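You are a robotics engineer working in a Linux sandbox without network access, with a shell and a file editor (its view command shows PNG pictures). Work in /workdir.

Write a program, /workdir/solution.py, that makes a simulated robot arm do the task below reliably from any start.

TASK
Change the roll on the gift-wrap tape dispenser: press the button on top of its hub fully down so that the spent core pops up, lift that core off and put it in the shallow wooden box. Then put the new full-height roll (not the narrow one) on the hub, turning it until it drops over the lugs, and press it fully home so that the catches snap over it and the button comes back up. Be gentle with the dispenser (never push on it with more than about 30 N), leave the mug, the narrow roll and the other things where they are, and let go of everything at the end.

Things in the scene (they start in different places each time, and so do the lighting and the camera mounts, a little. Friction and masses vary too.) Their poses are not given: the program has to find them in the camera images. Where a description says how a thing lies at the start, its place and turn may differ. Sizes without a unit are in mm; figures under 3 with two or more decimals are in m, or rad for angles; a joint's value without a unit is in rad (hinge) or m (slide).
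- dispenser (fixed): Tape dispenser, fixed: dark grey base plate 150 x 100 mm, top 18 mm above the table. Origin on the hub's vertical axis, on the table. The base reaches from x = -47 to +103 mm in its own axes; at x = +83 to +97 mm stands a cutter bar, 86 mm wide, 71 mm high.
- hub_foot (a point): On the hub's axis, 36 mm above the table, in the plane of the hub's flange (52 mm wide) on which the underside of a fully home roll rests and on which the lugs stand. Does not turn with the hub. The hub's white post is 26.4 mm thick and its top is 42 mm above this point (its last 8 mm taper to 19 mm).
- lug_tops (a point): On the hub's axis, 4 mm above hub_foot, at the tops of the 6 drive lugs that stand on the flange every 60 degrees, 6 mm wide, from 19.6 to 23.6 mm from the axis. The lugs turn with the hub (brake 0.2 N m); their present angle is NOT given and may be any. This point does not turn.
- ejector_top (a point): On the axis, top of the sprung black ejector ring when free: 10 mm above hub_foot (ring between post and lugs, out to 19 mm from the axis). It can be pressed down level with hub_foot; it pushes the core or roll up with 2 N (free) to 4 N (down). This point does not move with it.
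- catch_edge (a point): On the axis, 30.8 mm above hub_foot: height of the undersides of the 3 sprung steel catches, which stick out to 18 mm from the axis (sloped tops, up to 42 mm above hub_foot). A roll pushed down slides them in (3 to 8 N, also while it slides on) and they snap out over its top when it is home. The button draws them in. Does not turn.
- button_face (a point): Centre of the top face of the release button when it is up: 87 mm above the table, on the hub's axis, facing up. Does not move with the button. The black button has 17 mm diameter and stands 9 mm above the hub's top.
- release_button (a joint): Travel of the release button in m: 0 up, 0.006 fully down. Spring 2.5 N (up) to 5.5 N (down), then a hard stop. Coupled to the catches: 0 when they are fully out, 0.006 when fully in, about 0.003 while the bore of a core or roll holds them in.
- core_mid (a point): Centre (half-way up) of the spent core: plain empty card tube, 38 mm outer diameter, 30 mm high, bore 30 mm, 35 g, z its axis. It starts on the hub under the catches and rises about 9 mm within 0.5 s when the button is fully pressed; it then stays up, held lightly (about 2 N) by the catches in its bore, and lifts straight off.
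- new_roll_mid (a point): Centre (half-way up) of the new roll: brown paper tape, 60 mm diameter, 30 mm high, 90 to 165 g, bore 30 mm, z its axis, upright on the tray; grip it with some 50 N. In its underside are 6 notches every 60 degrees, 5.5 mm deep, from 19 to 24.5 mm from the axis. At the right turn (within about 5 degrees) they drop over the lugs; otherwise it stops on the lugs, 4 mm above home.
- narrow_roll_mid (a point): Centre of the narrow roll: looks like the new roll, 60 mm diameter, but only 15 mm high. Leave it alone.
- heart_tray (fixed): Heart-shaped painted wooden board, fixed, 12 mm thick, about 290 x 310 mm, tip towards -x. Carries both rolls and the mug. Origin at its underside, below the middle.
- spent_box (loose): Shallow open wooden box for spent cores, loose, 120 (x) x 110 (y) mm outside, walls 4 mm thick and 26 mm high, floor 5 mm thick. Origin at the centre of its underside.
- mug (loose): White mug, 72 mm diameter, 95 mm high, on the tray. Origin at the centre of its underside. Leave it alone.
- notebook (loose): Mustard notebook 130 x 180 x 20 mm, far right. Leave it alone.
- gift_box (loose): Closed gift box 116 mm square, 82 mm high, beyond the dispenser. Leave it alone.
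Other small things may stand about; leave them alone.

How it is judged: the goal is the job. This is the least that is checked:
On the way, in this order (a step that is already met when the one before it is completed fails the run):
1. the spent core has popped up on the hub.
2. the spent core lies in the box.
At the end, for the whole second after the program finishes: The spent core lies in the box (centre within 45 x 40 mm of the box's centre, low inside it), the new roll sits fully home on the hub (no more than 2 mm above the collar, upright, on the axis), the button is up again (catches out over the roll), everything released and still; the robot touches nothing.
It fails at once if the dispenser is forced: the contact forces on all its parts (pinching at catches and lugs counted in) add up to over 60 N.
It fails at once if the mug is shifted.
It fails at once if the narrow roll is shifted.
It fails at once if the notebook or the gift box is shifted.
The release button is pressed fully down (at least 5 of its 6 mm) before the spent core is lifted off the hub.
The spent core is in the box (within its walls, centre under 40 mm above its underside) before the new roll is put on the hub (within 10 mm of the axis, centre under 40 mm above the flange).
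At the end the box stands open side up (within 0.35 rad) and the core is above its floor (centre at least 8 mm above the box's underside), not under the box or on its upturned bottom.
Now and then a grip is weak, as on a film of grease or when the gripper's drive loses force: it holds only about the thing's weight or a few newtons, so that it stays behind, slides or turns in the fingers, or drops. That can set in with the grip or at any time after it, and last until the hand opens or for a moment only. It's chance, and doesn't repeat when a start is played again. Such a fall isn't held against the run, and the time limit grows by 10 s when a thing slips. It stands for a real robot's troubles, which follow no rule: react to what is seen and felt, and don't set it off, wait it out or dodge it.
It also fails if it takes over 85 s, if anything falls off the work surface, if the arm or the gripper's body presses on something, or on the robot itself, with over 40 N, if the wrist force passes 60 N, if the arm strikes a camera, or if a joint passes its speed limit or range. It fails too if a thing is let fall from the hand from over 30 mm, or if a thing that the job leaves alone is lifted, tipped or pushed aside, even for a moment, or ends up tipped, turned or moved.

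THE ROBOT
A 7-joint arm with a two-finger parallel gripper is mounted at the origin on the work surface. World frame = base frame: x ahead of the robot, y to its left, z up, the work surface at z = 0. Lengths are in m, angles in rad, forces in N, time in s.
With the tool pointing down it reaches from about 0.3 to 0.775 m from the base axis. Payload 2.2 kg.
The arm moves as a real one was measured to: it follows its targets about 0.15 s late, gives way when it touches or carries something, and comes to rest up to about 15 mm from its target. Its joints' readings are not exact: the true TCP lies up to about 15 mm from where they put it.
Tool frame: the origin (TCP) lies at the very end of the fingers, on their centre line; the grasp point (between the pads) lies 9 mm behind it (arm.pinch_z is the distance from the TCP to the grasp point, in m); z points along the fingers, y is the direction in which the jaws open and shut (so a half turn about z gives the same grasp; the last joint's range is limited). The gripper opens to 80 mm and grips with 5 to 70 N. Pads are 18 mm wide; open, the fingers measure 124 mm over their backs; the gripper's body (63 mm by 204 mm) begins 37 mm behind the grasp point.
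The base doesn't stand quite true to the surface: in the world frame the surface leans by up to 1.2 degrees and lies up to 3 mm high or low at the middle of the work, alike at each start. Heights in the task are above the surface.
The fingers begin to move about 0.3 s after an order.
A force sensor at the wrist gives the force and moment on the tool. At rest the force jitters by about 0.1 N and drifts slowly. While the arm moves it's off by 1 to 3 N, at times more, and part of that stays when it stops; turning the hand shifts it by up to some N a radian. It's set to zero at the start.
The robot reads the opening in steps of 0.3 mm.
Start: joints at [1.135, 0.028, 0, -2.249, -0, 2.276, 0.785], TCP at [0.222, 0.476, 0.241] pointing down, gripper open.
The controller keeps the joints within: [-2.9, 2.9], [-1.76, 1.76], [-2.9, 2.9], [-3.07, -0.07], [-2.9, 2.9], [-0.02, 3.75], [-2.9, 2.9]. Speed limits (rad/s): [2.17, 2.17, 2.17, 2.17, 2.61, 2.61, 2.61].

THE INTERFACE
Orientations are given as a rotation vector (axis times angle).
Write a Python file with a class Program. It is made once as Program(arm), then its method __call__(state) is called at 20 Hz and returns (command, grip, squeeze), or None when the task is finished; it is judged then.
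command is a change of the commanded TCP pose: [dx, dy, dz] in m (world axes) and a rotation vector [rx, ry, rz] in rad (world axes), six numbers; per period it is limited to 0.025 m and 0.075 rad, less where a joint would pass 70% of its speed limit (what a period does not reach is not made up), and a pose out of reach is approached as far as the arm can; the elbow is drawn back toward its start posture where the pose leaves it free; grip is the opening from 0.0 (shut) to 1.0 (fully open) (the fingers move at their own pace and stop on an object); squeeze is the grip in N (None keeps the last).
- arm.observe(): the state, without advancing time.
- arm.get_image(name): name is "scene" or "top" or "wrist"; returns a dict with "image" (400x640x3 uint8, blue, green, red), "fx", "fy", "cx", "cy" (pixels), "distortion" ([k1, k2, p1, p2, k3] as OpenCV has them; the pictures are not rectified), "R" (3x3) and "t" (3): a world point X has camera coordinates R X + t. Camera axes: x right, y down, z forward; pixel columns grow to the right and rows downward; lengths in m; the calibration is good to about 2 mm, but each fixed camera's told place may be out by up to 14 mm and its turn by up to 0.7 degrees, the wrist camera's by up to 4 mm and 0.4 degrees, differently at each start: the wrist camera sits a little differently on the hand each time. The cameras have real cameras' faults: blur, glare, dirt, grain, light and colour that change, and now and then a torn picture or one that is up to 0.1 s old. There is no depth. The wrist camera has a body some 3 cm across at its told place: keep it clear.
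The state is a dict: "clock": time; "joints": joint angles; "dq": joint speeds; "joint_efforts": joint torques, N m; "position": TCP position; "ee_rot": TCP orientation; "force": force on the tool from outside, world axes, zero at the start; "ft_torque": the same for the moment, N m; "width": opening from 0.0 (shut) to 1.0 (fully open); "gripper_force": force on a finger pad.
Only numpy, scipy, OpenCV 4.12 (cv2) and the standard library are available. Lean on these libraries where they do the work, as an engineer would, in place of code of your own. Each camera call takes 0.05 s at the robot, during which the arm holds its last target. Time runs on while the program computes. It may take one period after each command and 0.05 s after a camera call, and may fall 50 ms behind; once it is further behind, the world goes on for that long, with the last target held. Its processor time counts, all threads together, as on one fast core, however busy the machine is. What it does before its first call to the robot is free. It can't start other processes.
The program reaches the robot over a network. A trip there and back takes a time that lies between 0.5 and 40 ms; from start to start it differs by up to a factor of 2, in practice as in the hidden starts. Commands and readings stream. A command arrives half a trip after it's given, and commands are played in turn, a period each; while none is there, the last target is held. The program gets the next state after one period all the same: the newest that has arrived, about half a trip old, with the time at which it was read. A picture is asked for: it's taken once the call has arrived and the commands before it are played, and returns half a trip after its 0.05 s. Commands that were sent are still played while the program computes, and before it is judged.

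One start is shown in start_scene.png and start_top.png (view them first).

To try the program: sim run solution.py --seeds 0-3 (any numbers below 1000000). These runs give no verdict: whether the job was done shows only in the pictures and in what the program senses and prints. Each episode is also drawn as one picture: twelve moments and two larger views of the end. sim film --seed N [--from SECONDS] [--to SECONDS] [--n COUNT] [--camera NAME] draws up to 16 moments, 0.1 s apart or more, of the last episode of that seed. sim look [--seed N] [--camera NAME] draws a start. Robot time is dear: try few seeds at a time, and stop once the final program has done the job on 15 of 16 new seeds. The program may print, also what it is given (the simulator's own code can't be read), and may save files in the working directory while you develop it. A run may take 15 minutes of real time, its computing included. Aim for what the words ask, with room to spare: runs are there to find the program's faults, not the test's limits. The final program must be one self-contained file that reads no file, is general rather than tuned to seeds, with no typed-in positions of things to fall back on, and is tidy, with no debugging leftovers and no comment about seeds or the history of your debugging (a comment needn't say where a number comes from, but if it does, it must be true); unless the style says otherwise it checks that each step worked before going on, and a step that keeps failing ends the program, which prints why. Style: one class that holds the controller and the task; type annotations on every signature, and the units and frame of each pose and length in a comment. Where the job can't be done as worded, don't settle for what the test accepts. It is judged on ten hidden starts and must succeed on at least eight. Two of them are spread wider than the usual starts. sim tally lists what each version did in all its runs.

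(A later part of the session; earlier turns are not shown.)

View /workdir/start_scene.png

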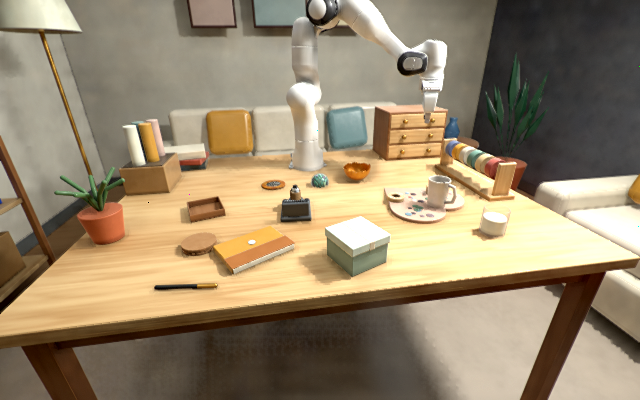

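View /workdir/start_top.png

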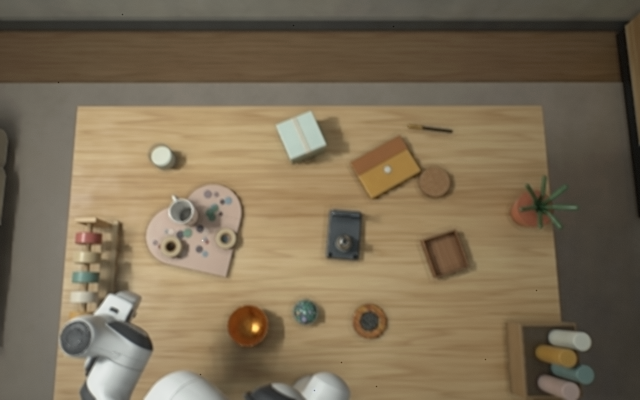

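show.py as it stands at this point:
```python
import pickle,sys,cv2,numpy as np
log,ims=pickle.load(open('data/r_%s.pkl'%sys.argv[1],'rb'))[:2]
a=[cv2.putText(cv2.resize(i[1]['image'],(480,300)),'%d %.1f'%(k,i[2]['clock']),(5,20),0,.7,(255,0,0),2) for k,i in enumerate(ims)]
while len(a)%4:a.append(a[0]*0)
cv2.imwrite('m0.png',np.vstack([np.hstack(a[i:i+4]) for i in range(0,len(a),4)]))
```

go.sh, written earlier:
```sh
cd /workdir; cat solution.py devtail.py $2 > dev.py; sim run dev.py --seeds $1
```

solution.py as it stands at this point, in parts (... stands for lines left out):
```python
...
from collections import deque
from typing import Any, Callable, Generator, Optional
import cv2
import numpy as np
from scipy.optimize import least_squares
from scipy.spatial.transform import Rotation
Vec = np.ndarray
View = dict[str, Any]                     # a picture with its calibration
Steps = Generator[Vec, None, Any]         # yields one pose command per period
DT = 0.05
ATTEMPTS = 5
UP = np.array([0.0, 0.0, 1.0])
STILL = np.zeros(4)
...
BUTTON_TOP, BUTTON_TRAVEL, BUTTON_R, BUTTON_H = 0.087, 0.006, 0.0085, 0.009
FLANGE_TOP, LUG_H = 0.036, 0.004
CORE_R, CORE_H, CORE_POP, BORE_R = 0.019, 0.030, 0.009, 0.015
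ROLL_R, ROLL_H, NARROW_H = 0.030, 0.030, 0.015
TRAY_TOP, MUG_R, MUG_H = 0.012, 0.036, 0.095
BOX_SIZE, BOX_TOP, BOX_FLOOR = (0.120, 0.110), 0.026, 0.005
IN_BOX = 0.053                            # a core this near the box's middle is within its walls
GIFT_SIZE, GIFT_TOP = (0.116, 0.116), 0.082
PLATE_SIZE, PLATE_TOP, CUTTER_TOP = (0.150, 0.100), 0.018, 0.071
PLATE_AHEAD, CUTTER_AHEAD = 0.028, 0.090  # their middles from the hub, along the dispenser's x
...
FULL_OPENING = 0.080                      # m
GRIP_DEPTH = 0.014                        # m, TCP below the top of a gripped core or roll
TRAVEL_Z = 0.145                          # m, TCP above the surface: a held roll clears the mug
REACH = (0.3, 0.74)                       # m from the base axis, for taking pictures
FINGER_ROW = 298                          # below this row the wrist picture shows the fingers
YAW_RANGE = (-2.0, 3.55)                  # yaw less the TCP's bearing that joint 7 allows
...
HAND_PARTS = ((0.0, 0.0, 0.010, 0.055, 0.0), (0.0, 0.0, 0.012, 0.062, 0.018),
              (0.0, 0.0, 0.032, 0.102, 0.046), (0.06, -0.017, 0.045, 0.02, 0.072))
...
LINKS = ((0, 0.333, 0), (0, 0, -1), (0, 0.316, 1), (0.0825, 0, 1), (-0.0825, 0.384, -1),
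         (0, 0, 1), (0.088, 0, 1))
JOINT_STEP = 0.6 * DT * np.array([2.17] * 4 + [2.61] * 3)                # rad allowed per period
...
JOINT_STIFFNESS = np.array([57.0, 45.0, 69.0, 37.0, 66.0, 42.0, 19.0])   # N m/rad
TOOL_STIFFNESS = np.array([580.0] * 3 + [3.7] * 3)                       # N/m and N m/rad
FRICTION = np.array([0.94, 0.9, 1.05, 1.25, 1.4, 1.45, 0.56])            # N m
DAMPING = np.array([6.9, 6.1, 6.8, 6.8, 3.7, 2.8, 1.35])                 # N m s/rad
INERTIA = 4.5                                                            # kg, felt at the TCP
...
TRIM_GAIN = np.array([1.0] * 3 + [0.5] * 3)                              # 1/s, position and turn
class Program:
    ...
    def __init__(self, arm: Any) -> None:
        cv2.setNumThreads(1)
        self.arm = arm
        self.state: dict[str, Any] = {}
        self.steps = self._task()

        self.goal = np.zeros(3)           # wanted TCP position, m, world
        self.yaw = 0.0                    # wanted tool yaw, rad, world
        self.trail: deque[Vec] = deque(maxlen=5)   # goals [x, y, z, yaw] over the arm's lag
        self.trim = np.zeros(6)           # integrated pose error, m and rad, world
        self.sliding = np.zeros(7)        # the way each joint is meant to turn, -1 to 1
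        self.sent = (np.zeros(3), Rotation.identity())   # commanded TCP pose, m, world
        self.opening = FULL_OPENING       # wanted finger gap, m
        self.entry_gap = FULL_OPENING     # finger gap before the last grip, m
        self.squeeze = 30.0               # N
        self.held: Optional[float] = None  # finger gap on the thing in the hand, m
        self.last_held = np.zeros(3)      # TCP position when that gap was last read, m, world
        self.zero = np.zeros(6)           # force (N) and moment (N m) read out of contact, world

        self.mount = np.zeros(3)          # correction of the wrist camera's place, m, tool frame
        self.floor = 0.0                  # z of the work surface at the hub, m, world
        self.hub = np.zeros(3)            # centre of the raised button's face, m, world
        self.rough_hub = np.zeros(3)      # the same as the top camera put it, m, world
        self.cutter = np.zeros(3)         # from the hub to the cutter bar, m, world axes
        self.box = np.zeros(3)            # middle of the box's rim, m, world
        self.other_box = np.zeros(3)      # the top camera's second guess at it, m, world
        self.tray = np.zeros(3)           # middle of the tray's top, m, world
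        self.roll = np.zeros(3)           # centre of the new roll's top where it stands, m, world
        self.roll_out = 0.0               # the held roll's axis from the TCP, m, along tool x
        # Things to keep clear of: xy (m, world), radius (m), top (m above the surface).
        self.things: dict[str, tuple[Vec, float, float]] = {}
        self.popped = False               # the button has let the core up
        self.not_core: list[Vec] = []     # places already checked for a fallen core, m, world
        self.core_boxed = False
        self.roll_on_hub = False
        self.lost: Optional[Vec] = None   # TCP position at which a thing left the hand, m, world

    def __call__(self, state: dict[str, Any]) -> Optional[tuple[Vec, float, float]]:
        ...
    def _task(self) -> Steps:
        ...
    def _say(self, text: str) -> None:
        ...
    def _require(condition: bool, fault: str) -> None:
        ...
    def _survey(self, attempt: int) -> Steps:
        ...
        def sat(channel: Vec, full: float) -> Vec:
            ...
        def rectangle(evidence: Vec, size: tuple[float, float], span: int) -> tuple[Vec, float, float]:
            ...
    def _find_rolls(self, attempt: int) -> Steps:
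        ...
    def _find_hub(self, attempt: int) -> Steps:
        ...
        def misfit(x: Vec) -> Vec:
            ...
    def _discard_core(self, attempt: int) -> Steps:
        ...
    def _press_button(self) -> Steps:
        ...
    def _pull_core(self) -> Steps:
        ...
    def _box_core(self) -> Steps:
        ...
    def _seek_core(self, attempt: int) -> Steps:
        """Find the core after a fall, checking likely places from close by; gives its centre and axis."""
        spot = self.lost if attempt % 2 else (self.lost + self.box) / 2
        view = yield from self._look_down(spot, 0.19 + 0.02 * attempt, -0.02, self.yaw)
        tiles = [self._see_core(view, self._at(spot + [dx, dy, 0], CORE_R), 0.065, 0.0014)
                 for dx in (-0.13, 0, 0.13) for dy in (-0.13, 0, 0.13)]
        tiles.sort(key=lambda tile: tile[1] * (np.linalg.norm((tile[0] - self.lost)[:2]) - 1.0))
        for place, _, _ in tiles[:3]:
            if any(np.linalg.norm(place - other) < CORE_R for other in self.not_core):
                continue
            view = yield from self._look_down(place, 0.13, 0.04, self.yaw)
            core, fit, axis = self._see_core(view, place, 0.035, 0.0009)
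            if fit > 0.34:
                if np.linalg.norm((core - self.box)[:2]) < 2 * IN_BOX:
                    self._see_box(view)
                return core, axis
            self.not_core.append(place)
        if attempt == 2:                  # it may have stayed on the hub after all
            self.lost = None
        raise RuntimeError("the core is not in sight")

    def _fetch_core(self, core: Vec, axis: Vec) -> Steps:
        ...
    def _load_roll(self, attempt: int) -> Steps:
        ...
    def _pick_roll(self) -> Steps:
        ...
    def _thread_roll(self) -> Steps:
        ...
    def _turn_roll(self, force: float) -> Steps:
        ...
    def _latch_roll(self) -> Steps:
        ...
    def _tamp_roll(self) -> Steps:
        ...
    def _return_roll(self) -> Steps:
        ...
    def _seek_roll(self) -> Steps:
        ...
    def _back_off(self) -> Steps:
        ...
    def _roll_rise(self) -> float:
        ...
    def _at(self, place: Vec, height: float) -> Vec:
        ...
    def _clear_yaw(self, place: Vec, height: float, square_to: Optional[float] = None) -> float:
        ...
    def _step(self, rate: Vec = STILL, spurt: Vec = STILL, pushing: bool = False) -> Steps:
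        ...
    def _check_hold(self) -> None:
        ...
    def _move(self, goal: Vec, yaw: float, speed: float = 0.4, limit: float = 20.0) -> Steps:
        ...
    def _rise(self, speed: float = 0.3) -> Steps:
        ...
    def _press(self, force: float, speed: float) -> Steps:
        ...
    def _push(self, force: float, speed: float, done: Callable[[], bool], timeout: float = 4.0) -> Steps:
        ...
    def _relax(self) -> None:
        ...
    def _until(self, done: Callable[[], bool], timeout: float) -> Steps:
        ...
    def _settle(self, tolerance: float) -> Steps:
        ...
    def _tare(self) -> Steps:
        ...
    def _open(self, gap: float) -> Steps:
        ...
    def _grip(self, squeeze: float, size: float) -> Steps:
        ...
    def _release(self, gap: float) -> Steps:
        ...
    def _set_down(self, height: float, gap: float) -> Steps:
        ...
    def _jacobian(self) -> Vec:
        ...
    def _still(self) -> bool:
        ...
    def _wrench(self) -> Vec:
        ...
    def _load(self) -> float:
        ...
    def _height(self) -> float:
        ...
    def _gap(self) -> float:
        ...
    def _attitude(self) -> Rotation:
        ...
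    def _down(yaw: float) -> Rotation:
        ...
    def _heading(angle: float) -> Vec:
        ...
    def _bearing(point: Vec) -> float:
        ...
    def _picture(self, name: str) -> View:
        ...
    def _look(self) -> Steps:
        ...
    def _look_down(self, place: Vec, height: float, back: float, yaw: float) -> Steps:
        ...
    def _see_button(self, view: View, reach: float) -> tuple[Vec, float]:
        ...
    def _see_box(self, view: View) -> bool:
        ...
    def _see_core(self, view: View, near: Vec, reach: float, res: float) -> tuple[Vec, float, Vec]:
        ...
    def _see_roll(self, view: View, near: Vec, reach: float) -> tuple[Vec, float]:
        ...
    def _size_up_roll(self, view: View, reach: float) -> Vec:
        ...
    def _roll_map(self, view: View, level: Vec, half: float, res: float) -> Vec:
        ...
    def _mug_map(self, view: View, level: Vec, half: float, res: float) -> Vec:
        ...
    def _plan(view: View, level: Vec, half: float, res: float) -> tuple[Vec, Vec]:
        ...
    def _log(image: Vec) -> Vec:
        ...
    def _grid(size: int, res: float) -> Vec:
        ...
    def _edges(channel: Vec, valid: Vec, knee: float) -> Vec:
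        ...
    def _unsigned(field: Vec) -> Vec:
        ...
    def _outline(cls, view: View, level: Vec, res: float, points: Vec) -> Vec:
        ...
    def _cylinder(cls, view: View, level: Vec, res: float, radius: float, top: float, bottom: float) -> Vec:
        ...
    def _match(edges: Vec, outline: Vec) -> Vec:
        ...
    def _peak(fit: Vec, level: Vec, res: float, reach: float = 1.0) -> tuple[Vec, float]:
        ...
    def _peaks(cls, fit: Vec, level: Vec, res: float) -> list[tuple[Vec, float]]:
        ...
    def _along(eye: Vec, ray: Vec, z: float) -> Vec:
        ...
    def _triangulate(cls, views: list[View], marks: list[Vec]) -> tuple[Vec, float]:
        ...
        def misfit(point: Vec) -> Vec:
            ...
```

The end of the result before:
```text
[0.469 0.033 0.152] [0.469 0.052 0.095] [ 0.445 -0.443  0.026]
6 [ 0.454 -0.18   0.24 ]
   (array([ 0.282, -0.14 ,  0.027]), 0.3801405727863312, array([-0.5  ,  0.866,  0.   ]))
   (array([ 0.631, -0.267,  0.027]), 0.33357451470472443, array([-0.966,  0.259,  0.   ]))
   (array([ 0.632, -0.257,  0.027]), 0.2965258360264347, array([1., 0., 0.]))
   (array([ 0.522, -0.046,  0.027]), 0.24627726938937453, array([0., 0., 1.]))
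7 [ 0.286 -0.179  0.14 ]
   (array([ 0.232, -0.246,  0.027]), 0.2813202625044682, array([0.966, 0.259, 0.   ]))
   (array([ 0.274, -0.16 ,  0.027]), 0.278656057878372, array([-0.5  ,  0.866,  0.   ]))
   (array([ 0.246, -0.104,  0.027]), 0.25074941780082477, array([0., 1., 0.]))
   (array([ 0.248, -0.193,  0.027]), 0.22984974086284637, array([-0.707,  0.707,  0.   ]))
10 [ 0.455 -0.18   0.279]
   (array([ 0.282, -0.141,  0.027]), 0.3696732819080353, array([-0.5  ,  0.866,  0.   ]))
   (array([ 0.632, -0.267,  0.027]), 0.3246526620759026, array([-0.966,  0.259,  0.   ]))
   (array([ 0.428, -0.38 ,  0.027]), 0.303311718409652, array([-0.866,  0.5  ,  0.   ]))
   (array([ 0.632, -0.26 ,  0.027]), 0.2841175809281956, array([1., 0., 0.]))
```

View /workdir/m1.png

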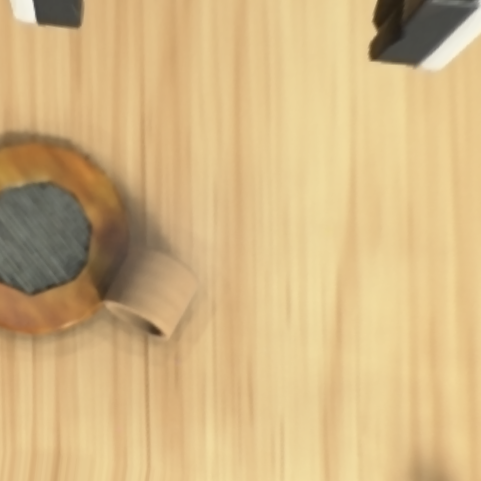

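```bash
cd /workdir && python3 - <<'E'
s=open('solution.py').read()
def r(a,b):
    global s
    assert s.count(a)==1,(a,s.count(a))
    s=s.replace(a,b)
r("""        self.not_core: list[Vec] = []     # places already checked for a fallen core, m, world
""","")
r("""        view = yield from self._look_down(spot, 0.19 + 0.02 * attempt, -0.02, self.yaw)
""","""        yaw = self.yaw - 0.7 * (attempt - 1)   # each search sees the core against another background
        view = yield from self._look_down(spot, 0.19 + 0.02 * attempt, -0.02, yaw)
""")
r("""            if any(np.linalg.norm(place - other) < CORE_R for other in self.not_core):
                continue
""","")
r("""            self.not_core.append(place)
""","")
open('solution.py','w').write(s)
E
sh go.sh 11 dropcore.py
python3 - <<'E'
import cv2,numpy as np
cv2.imwrite('/workdir/m1.png',np.vstack([cv2.imread(f'/workdir/pics/film_40_{s}.png')[675:] for s in (10,12,13)]))
E
```

View /workdir/m1.png

```text
seed 11: ran (43.54 s, 0.36 s of it while the program computed)
  peaks (forces smoothed over 0.04 s; joint_speed as a share of its limit): {'wrist_N': 16.36, 'joint_speed': 0.56}
  printed:
    FORCED DROP 18.05
     18.8 s  discard the core: it slipped out of the fingers
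     23.1 s  discard the core: the fingers missed
    PID 22197
seed 11 drawn, picture: /workdir/pics/film_41_11.png
1 run
```

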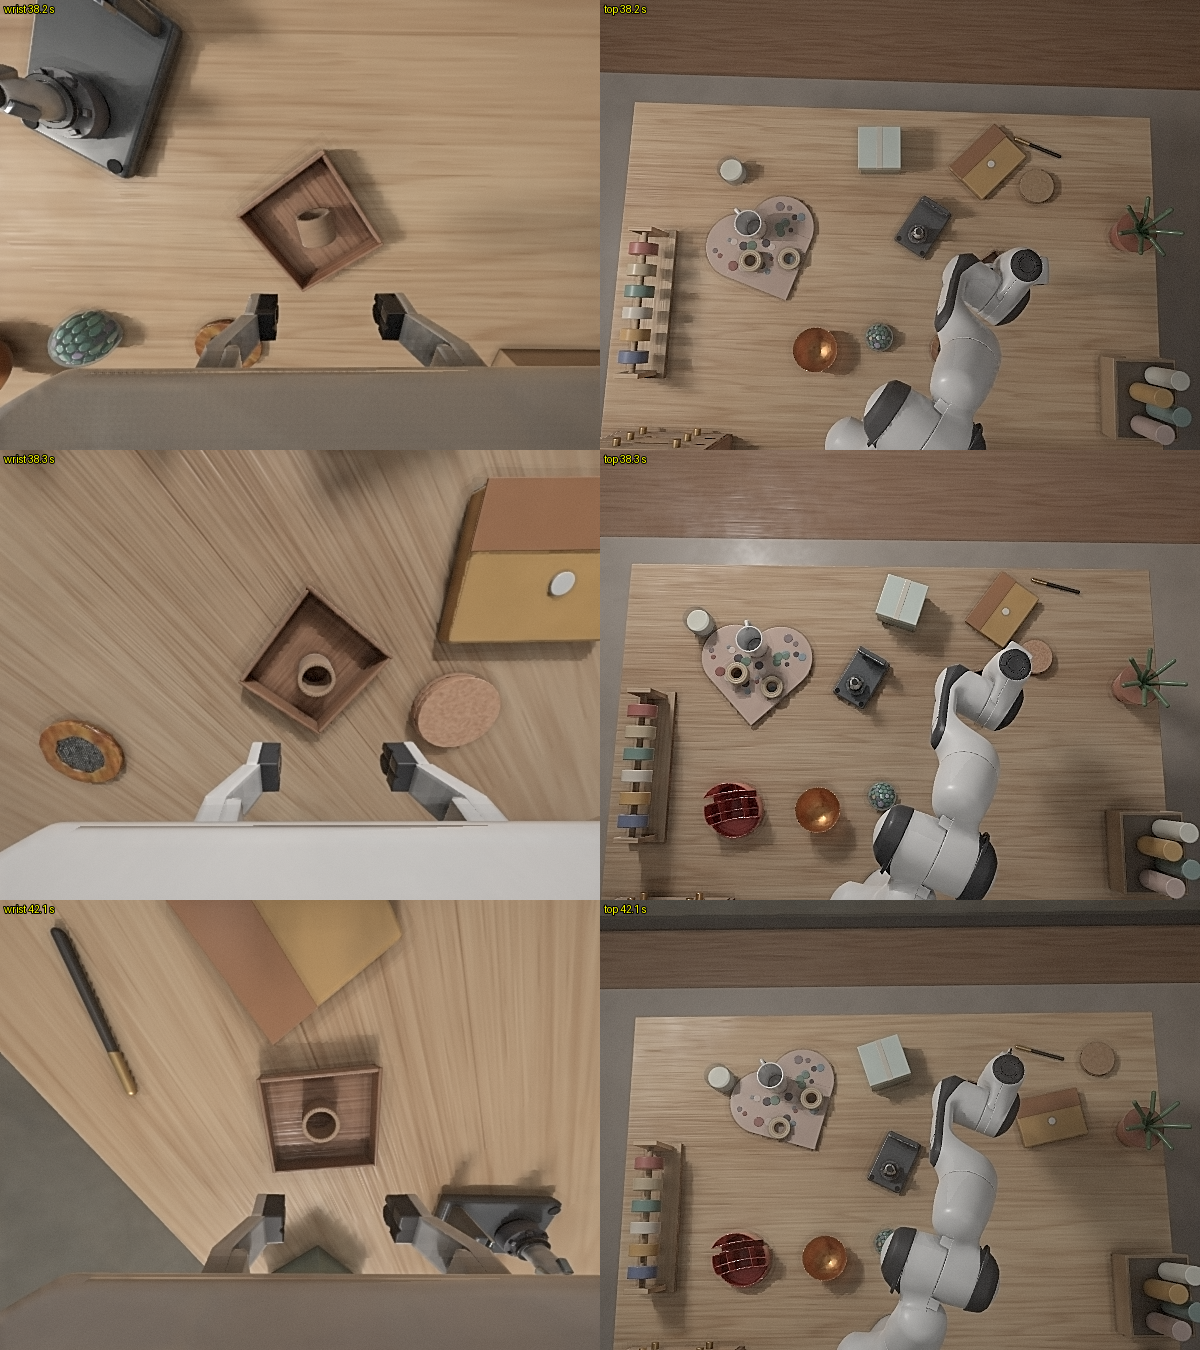

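View /workdir/pics/film_41_11.png

```bash
cd /workdir && md5sum solution.py && sim run solution.py --seeds 300-307
```

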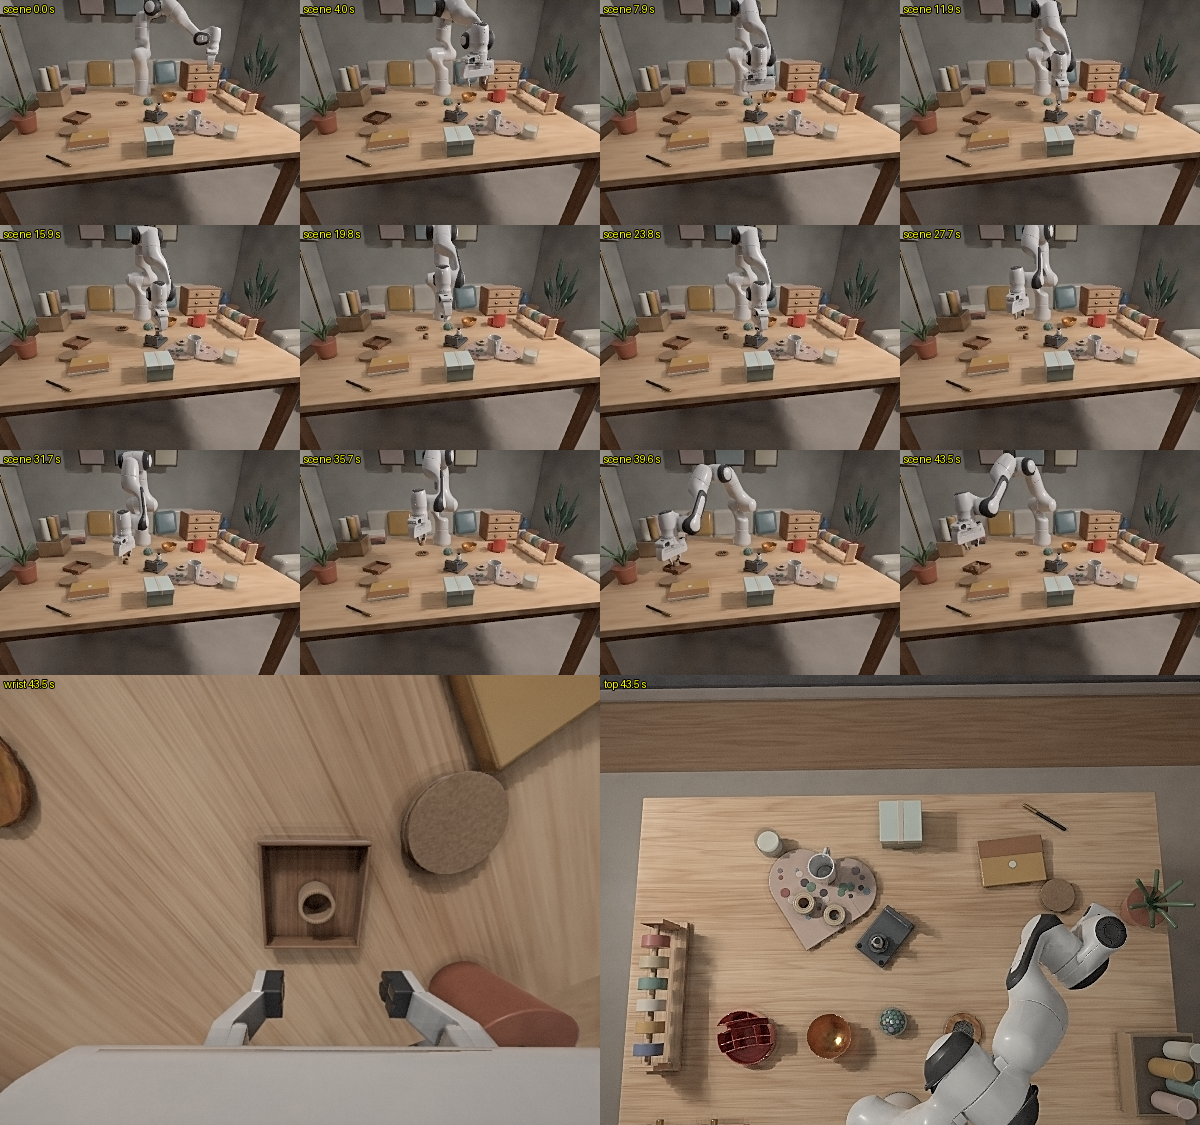

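```text
0358c096fa7bc9d37d7ba64d6ba17865  solution.py
seed 300: ran (46.58 s, 0.1 s of it while the program computed)
  peaks (forces smoothed over 0.04 s; joint_speed as a share of its limit): {'wrist_N': 16.6, 'joint_speed': 0.53}
  printed:
     45.3 s  done: the core is in the box and the new roll is latched
seed 301: ran (47.05 s, 0.1 s of it while the program computed)
  peaks (forces smoothed over 0.04 s; joint_speed as a share of its limit): {'wrist_N': 16.28, 'joint_speed': 0.63}
  printed:
     45.7 s  done: the core is in the box and the new roll is latched
seed 302: ran (45.24 s, 0.09 s of it while the program computed)
  peaks (forces smoothed over 0.04 s; joint_speed as a share of its limit): {'wrist_N': 20.35, 'joint_speed': 0.59}
  printed:
     43.9 s  done: the core is in the box and the new roll is latched
seed 303: ran (14.87 s, 0.09 s of it while the program computed)
  peaks (forces smoothed over 0.04 s; joint_speed as a share of its limit): {'wrist_N': 0.96, 'joint_speed': 0.43}
  printed:
      6.7 s  find the rolls: the rolls are not both in plain view
      8.4 s  find the rolls: the rolls are not both in plain view
     10.1 s  find the rolls: the rolls are not both in plain view
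     11.8 s  find the rolls: the rolls are not both in plain view
     13.5 s  find the rolls: the rolls are not both in plain view
     13.5 s  stopping: could not find the rolls
seed 304: ran (47.54 s, 0.1 s of it while the program computed)
  peaks (forces smoothed over 0.04 s; joint_speed as a share of its limit): {'wrist_N': 18.35, 'joint_speed': 0.54}
  printed:
     46.2 s  done: the core is in the box and the new roll is latched
seed 305: ran (45.6 s, 0.07 s of it while the program computed)
  peaks (forces smoothed over 0.04 s; joint_speed as a share of its limit): {'wrist_N': 17.99, 'joint_speed': 0.55}
  printed:
     44.3 s  done: the core is in the box and the new roll is latched
seed 306: ran (47.44 s, 0.38 s of it while the program computed)
  peaks (forces smoothed over 0.04 s; joint_speed as a share of its limit): {'wrist_N': 16.76, 'joint_speed': 0.59}
  printed:
     24.5 s  discard the core: the core is not seen in the box
     46.1 s  done: the core is in the box and the new roll is latched
seed 307: ran (46.28 s, 0.15 s of it while the program computed)
  peaks (forces smoothed over 0.04 s; joint_speed as a share of its limit): {'wrist_N': 16.42, 'joint_speed': 0.53}
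  printed:
     45.0 s  done: the core is in the box and the new roll is latched
seed 300 drawn, picture: /workdir/pics/film_49_300.png
seed 301 drawn, picture: /workdir/pics/film_49_301.png
seed 302 drawn, picture: /workdir/pics/film_49_302.png
seed 303 drawn, picture: /workdir/pics/film_49_303.png
seed 304 drawn, picture: /workdir/pics/film_49_304.png
seed 305 drawn, picture: /workdir/pics/film_49_305.png
seed 306 drawn, picture: /workdir/pics/film_49_306.png
seed 307 drawn, picture: /workdir/pics/film_49_307.png
8 run
```

```bash
cd /workdir && cat > early.py <<'E'
_Q=Program
class Program(_Q):
    def _find_hub(s,attempt):
        s.steps=iter(()); yield from s._step()
E
sh go.sh 303 early.py | tee o.txt; P=$(grep -o 'PID [0-9]*' o.txt | cut -d' ' -f2); python3 show.py $P
```

View /workdir/m0.png

View /workdir/pics/film_49_306.png

```text
seed 303: ran (14.89 s, 0.11 s of it while the program computed)
  peaks (forces smoothed over 0.04 s; joint_speed as a share of its limit): {'wrist_N': 0.96, 'joint_speed': 0.43}
  printed:
      6.7 s  find the rolls: the rolls are not both in plain view
      8.4 s  find the rolls: the rolls are not both in plain view
     10.1 s  find the rolls: the rolls are not both in plain view
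     11.8 s  find the rolls: the rolls are not both in plain view
     13.5 s  find the rolls: the rolls are not both in plain view
     13.5 s  stopping: could not find the rolls
    PID 850
seed 303 drawn, picture: /workdir/pics/film_50_303.png
1 run
```

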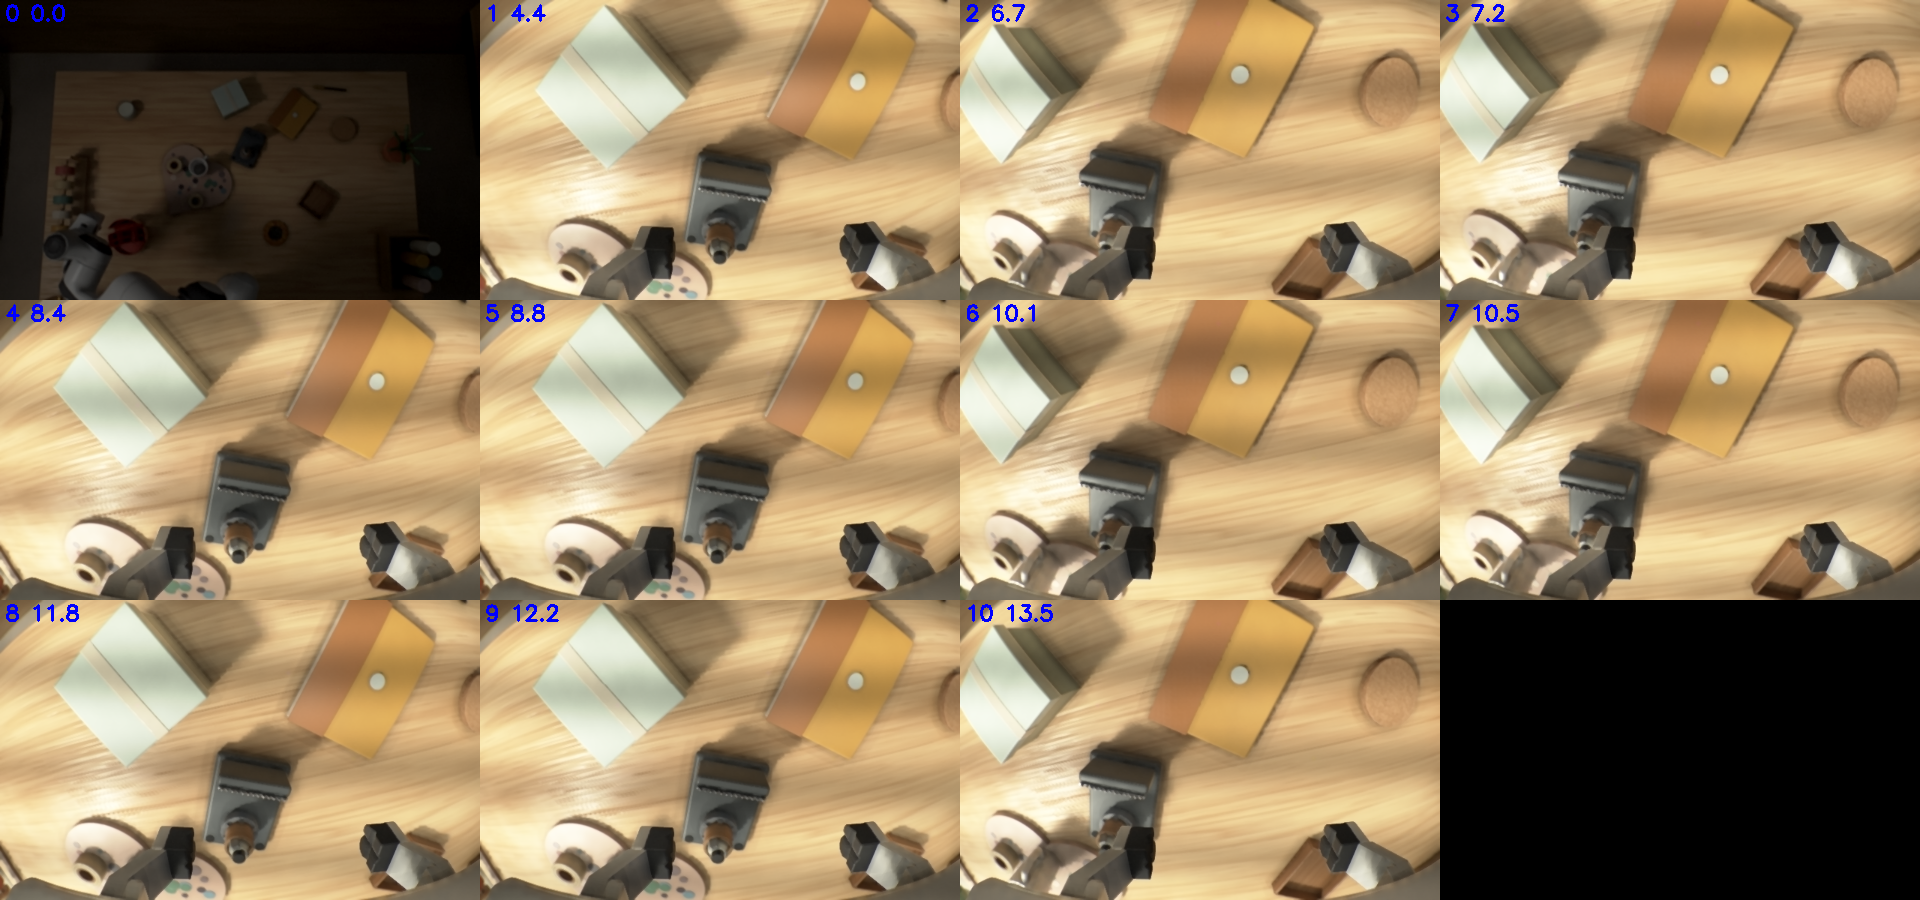

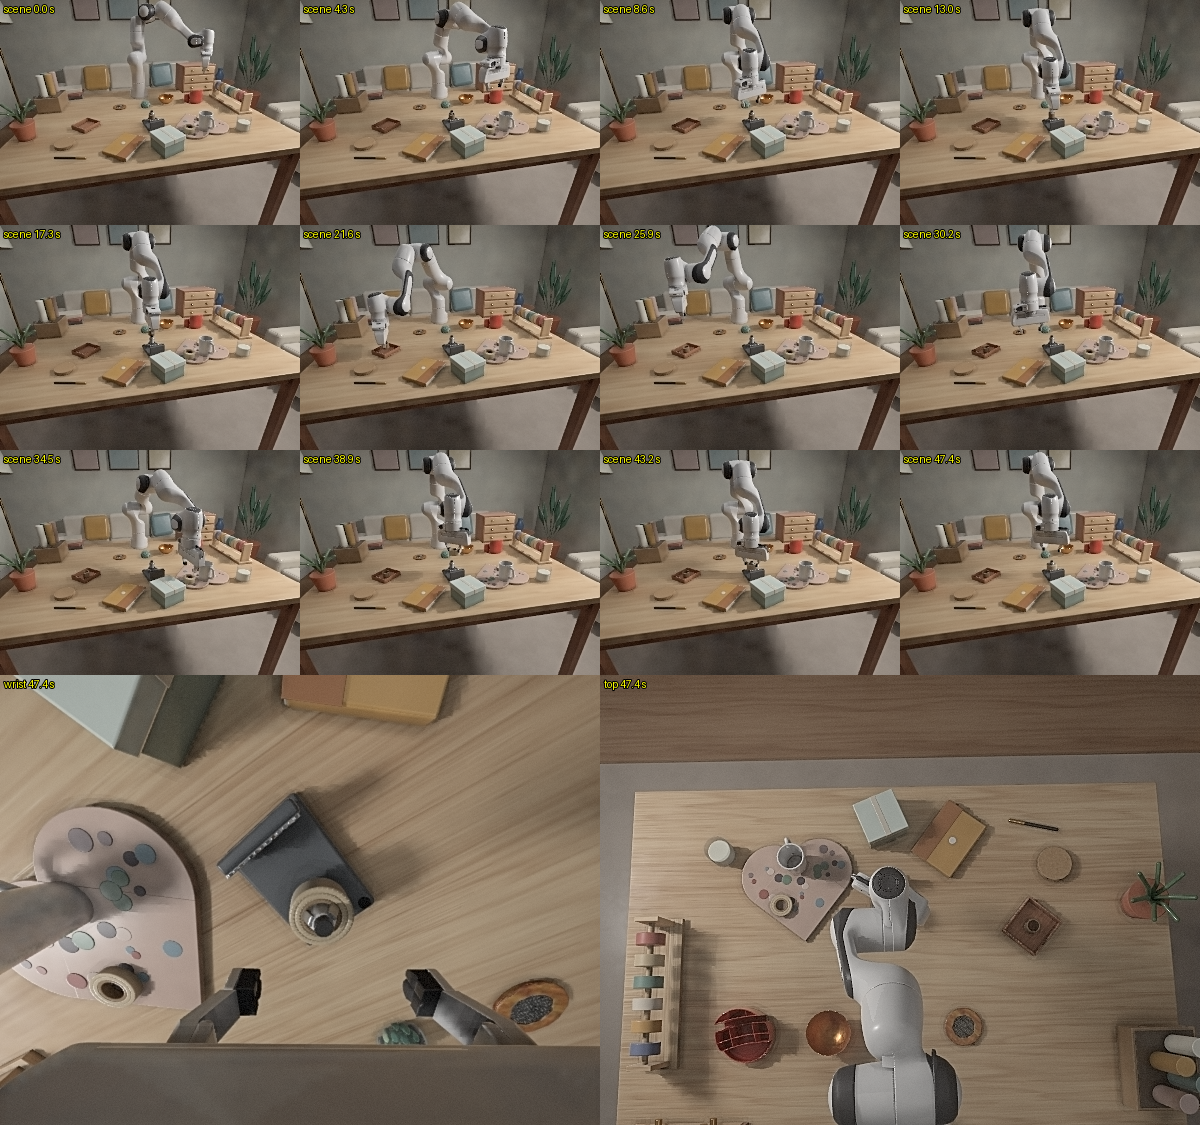

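```bash
cd /workdir && ls -t *.py | head -30; ls data | wc -l; for f in $(ls -t *.py | grep -iE 'stress|top|surv' | head -4); do echo "## $f"; cat $f; done; python3 - <<'E'
import pickle,glob,numpy as np,cv2
for f in sorted(glob.glob('data/r_*.pkl')):
    try: ims=pickle.load(open(f,'rb'))[1]
    except Exception as e: continue
    print(f,[int(np.median(i[1]['image'])) for i in ims][:9])
ims=pickle.load(open('data/r_850.pkl','rb'))[1]
im=ims[0][1]['image']; print(np.median(im[150:300,200:500],axis=(0,1)))
cv2.imwrite('m1.png',cv2.resize(cv2.convertScaleAbs(im,alpha=4),None,fx=2,fy=2))
E
```

View /workdir/m1.png

```text
dev.py
early.py
solution.py
chk.py
solution_before_tidy.py
solution_dbg.py
st2.py
stress.py
droproll.py
ch.py
ct.py
sol2.py
dropcore.py
rz.py
toy.py
armfit.py
ident2.py
ident.py
tab.py
show.py
devtail.py
vis.py
probe1.py
coarse.py
top1.py
probe0.py
67
## stress.py
import pickle,numpy as np,cv2,glob
import solution as S
from scipy.spatial.transform import Rotation as R
np.set_printoptions(precision=2,suppress=True,linewidth=200)
class A: pass
cam=pickle.load(open('data/p0_0_1206.pkl','rb'))['top']
for s in range(28):
    a=A(); a.get_image=lambda n:dict(cam,image=cv2.imread(f'data/top_{s}.png')); p=S.Program(a); p.state=dict(ee_rot=[3.14,0,0],clock=0); o=[]; p._say=o.append
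    list(p._survey(0)); print(s,*o)
rng=np.random.default_rng(0)
def deg(v,k):
    im=v['image'].astype(float)
    if k==1: im=im*.15+rng.normal(0,2,im.shape)
    if k==2: im=im*1.7
    if k==3: im=cv2.GaussianBlur(im,(0,0),2.2)+rng.normal(0,12,im.shape)
    if k==4: im=im*.5+135
    return dict(v,image=cv2.medianBlur(np.clip(im,0,255).astype(np.uint8),3) if k else v['image'])
for pid in (27369,27371,27373,27376):
  log,ims,msgs,d=pickle.load(open('data/r_%d.pkl'%pid,'rb')); V=[i[1] for i in ims]; ref=None
  for k in range(5):
    p=S.Program(None); p.state=dict(clock=0); o=[]; p._say=o.append; p.tray=d['tray']; it=iter([deg(V[1],k),deg(V[2],k)])
    def nop(*a): return; yield
    def look(): return next(it); yield
    p._move=nop; p._look=look
    try: list(p._find_rolls(0))
    except RuntimeError as e: o.append(str(e)); p.things=d['things']
    p.hub=d['hub']; p.floor=d['floor']; p.box=d['box']+[.02,.02,0]
    b=[p._see_button(deg(V[i],k),r) for i,r in((3,.065),(4,.02),(5,.025))]; p._see_box(deg(V[6],k)); c=p._see_core(deg(V[7],k),p._at(d['box'],.019),.045,.0013)
    try: t=p._size_up_roll(deg(V[8],k),.03)
    except RuntimeError: t=p.roll*0
    x=np.r_[b[0][0][:2],b[1][0][:2],b[2][0][:2],p.box[:2],t,p.things['mug'][0]]; ref=x if ref is None else ref
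    print(pid,k,np.round((x-ref)*1e3,1),np.array([q[1] for q in b]),round(c[1],2),'|'.join(m[m.index(']')+1:] if ']' in m else m for m in o))
  p.box=np.r_[.65,-.25,0]; o.clear(); p._see_box(V[7]); p.box=d['hub']; p._see_box(V[4]); print('false box',o)
## top1.py
import cv2,numpy as np,pickle,time
cam=pickle.load(open('data/p0_0_1206.pkl','rb'))['top']
def project(c,P):
    P=np.asarray(P,float); X=P@c['R'].T+c['t']; x=X[...,:2]/X[...,2:]
    r2=(x**2).sum(-1,keepdims=True); k=c['distortion']
    return x*(1+k[0]*r2+k[1]*r2**2)*[c['fx'],c['fy']]+[c['cx'],c['cy']]
res=.004
xs=np.arange(.2,.92,res); ys=np.arange(-.66,.72,res)
G=np.stack(np.meshgrid(xs,ys,[.015],indexing='ij'),-1)[:,:,0]
out=[]
for s in range(28):
    im=cv2.imread(f'data/top_{s}.png'); t=time.time()
    uv=project(cam,G).astype(np.float32)
    m=cv2.remap(cv2.GaussianBlur(im,(0,0),.7),uv,None,cv2.INTER_LINEAR)
    bg=cv2.medianBlur(m,101)
    L=np.log(m+4.)-np.log(bg+4.)
    lum=L.mean(2); blue=L[...,0]-L[...,2]; red=L[...,2]-L[...,1]; mag=L[...,0]+L[...,2]-2*L[...,1]
    out.append(np.hstack([m]+[cv2.cvtColor(np.clip(128+a,0,255).astype(np.uint8),cv2.COLOR_GRAY2BGR) for a in (lum*150,blue*300,red*700,mag*700)]))
cv2.imwrite('m0.png',np.vstack([out[i] for i in (0,2,6,8,9,11,13,24)]))
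data/r_11601.pkl [72, 168, 179, 168, 179, 181, 184, 188, 170]
data/r_11604.pkl [127, 149, 161, 159, 173, 171, 173, 178, 168]
data/r_11605.pkl [101, 161, 174, 162, 150, 150, 161, 162, 157]
data/r_11610.pkl [117, 145, 150, 152, 171, 171, 167, 171, 160]
data/r_16581.pkl [140, 167, 171, 162, 170, 180, 170, 181, 172]
data/r_16582.pkl [194, 168, 180, 166, 181, 174, 169, 184, 164]
data/r_16586.pkl [149, 151, 154, 147, 160, 169, 159, 139, 126]
data/r_16588.pkl [92, 164, 175, 166, 179, 179, 166, 165, 167]
data/r_16603.pkl [81, 159, 165, 159, 146, 189, 183, 176, 188]
data/r_16606.pkl [116, 167, 183, 175, 185, 188, 194, 181, 198]
data/r_16607.pkl [18, 164, 179, 166, 179, 179, 179, 202, 19]
data/r_16610.pkl [181, 163, 171, 169, 165, 164, 175, 181, 181]
data/r_21492.pkl [140, 167, 171, 162, 170, 180, 169, 182, 173]
data/r_21493.pkl [194, 168, 181, 166, 181, 175, 171, 177, 169]
data/r_21494.pkl [92, 164, 175, 166, 179, 179, 159, 156, 153]
data/r_21495.pkl [149, 151, 156, 147, 160, 169, 159, 147, 157]
data/r_22197.pkl [194, 168, 180, 166, 181, 174, 169, 176, 175]
data/r_2706.pkl [46, 151, 155, 157, 175, 167, 175, 178, 165]
data/r_27369.pkl [72, 168, 179, 168, 179, 181, 188, 193, 170]
data/r_27371.pkl [127, 149, 161, 159, 173, 171, 170, 181, 168]
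data/r_27373.pkl [101, 161, 174, 162, 150, 150, 160, 161, 157]
data/r_27376.pkl [117, 145, 151, 152, 171, 171, 167, 173, 160]
data/r_2842.pkl [150, 193, 208, 196, 189, 210, 212, 213, 205]
data/r_3035.pkl [18, 159, 164, 170, 172, 167, 180, 186, 153]
data/r_3060.pkl [115, 181, 194, 183, 191, 199, 195, 204, 197]
data/r_32261.pkl [96, 154, 163, 169, 175, 165, 174, 179, 163]
data/r_32262.pkl [125, 153, 164, 165, 166, 169, 180, 182, 173]
data/r_32263.pkl [120, 149, 161, 153, 156, 167, 177, 178, 148]
data/r_32265.pkl [102, 172, 179, 169, 169, 184, 197, 206, 173]
data/r_5440.pkl [133, 238, 247, 243, 248, 248, 249, 251, 252]
data/r_5441.pkl [61, 160, 171, 167, 186, 175, 173, 169, 180]
data/r_850.pkl [19, 163, 158, 152, 158, 161, 154, 154, 162]
data/r_8983.pkl [72, 167, 179, 168, 178, 184, 182, 187, 170]
data/r_8984.pkl [127, 145, 159, 154, 172, 171]
[23. 34. 46.]
```

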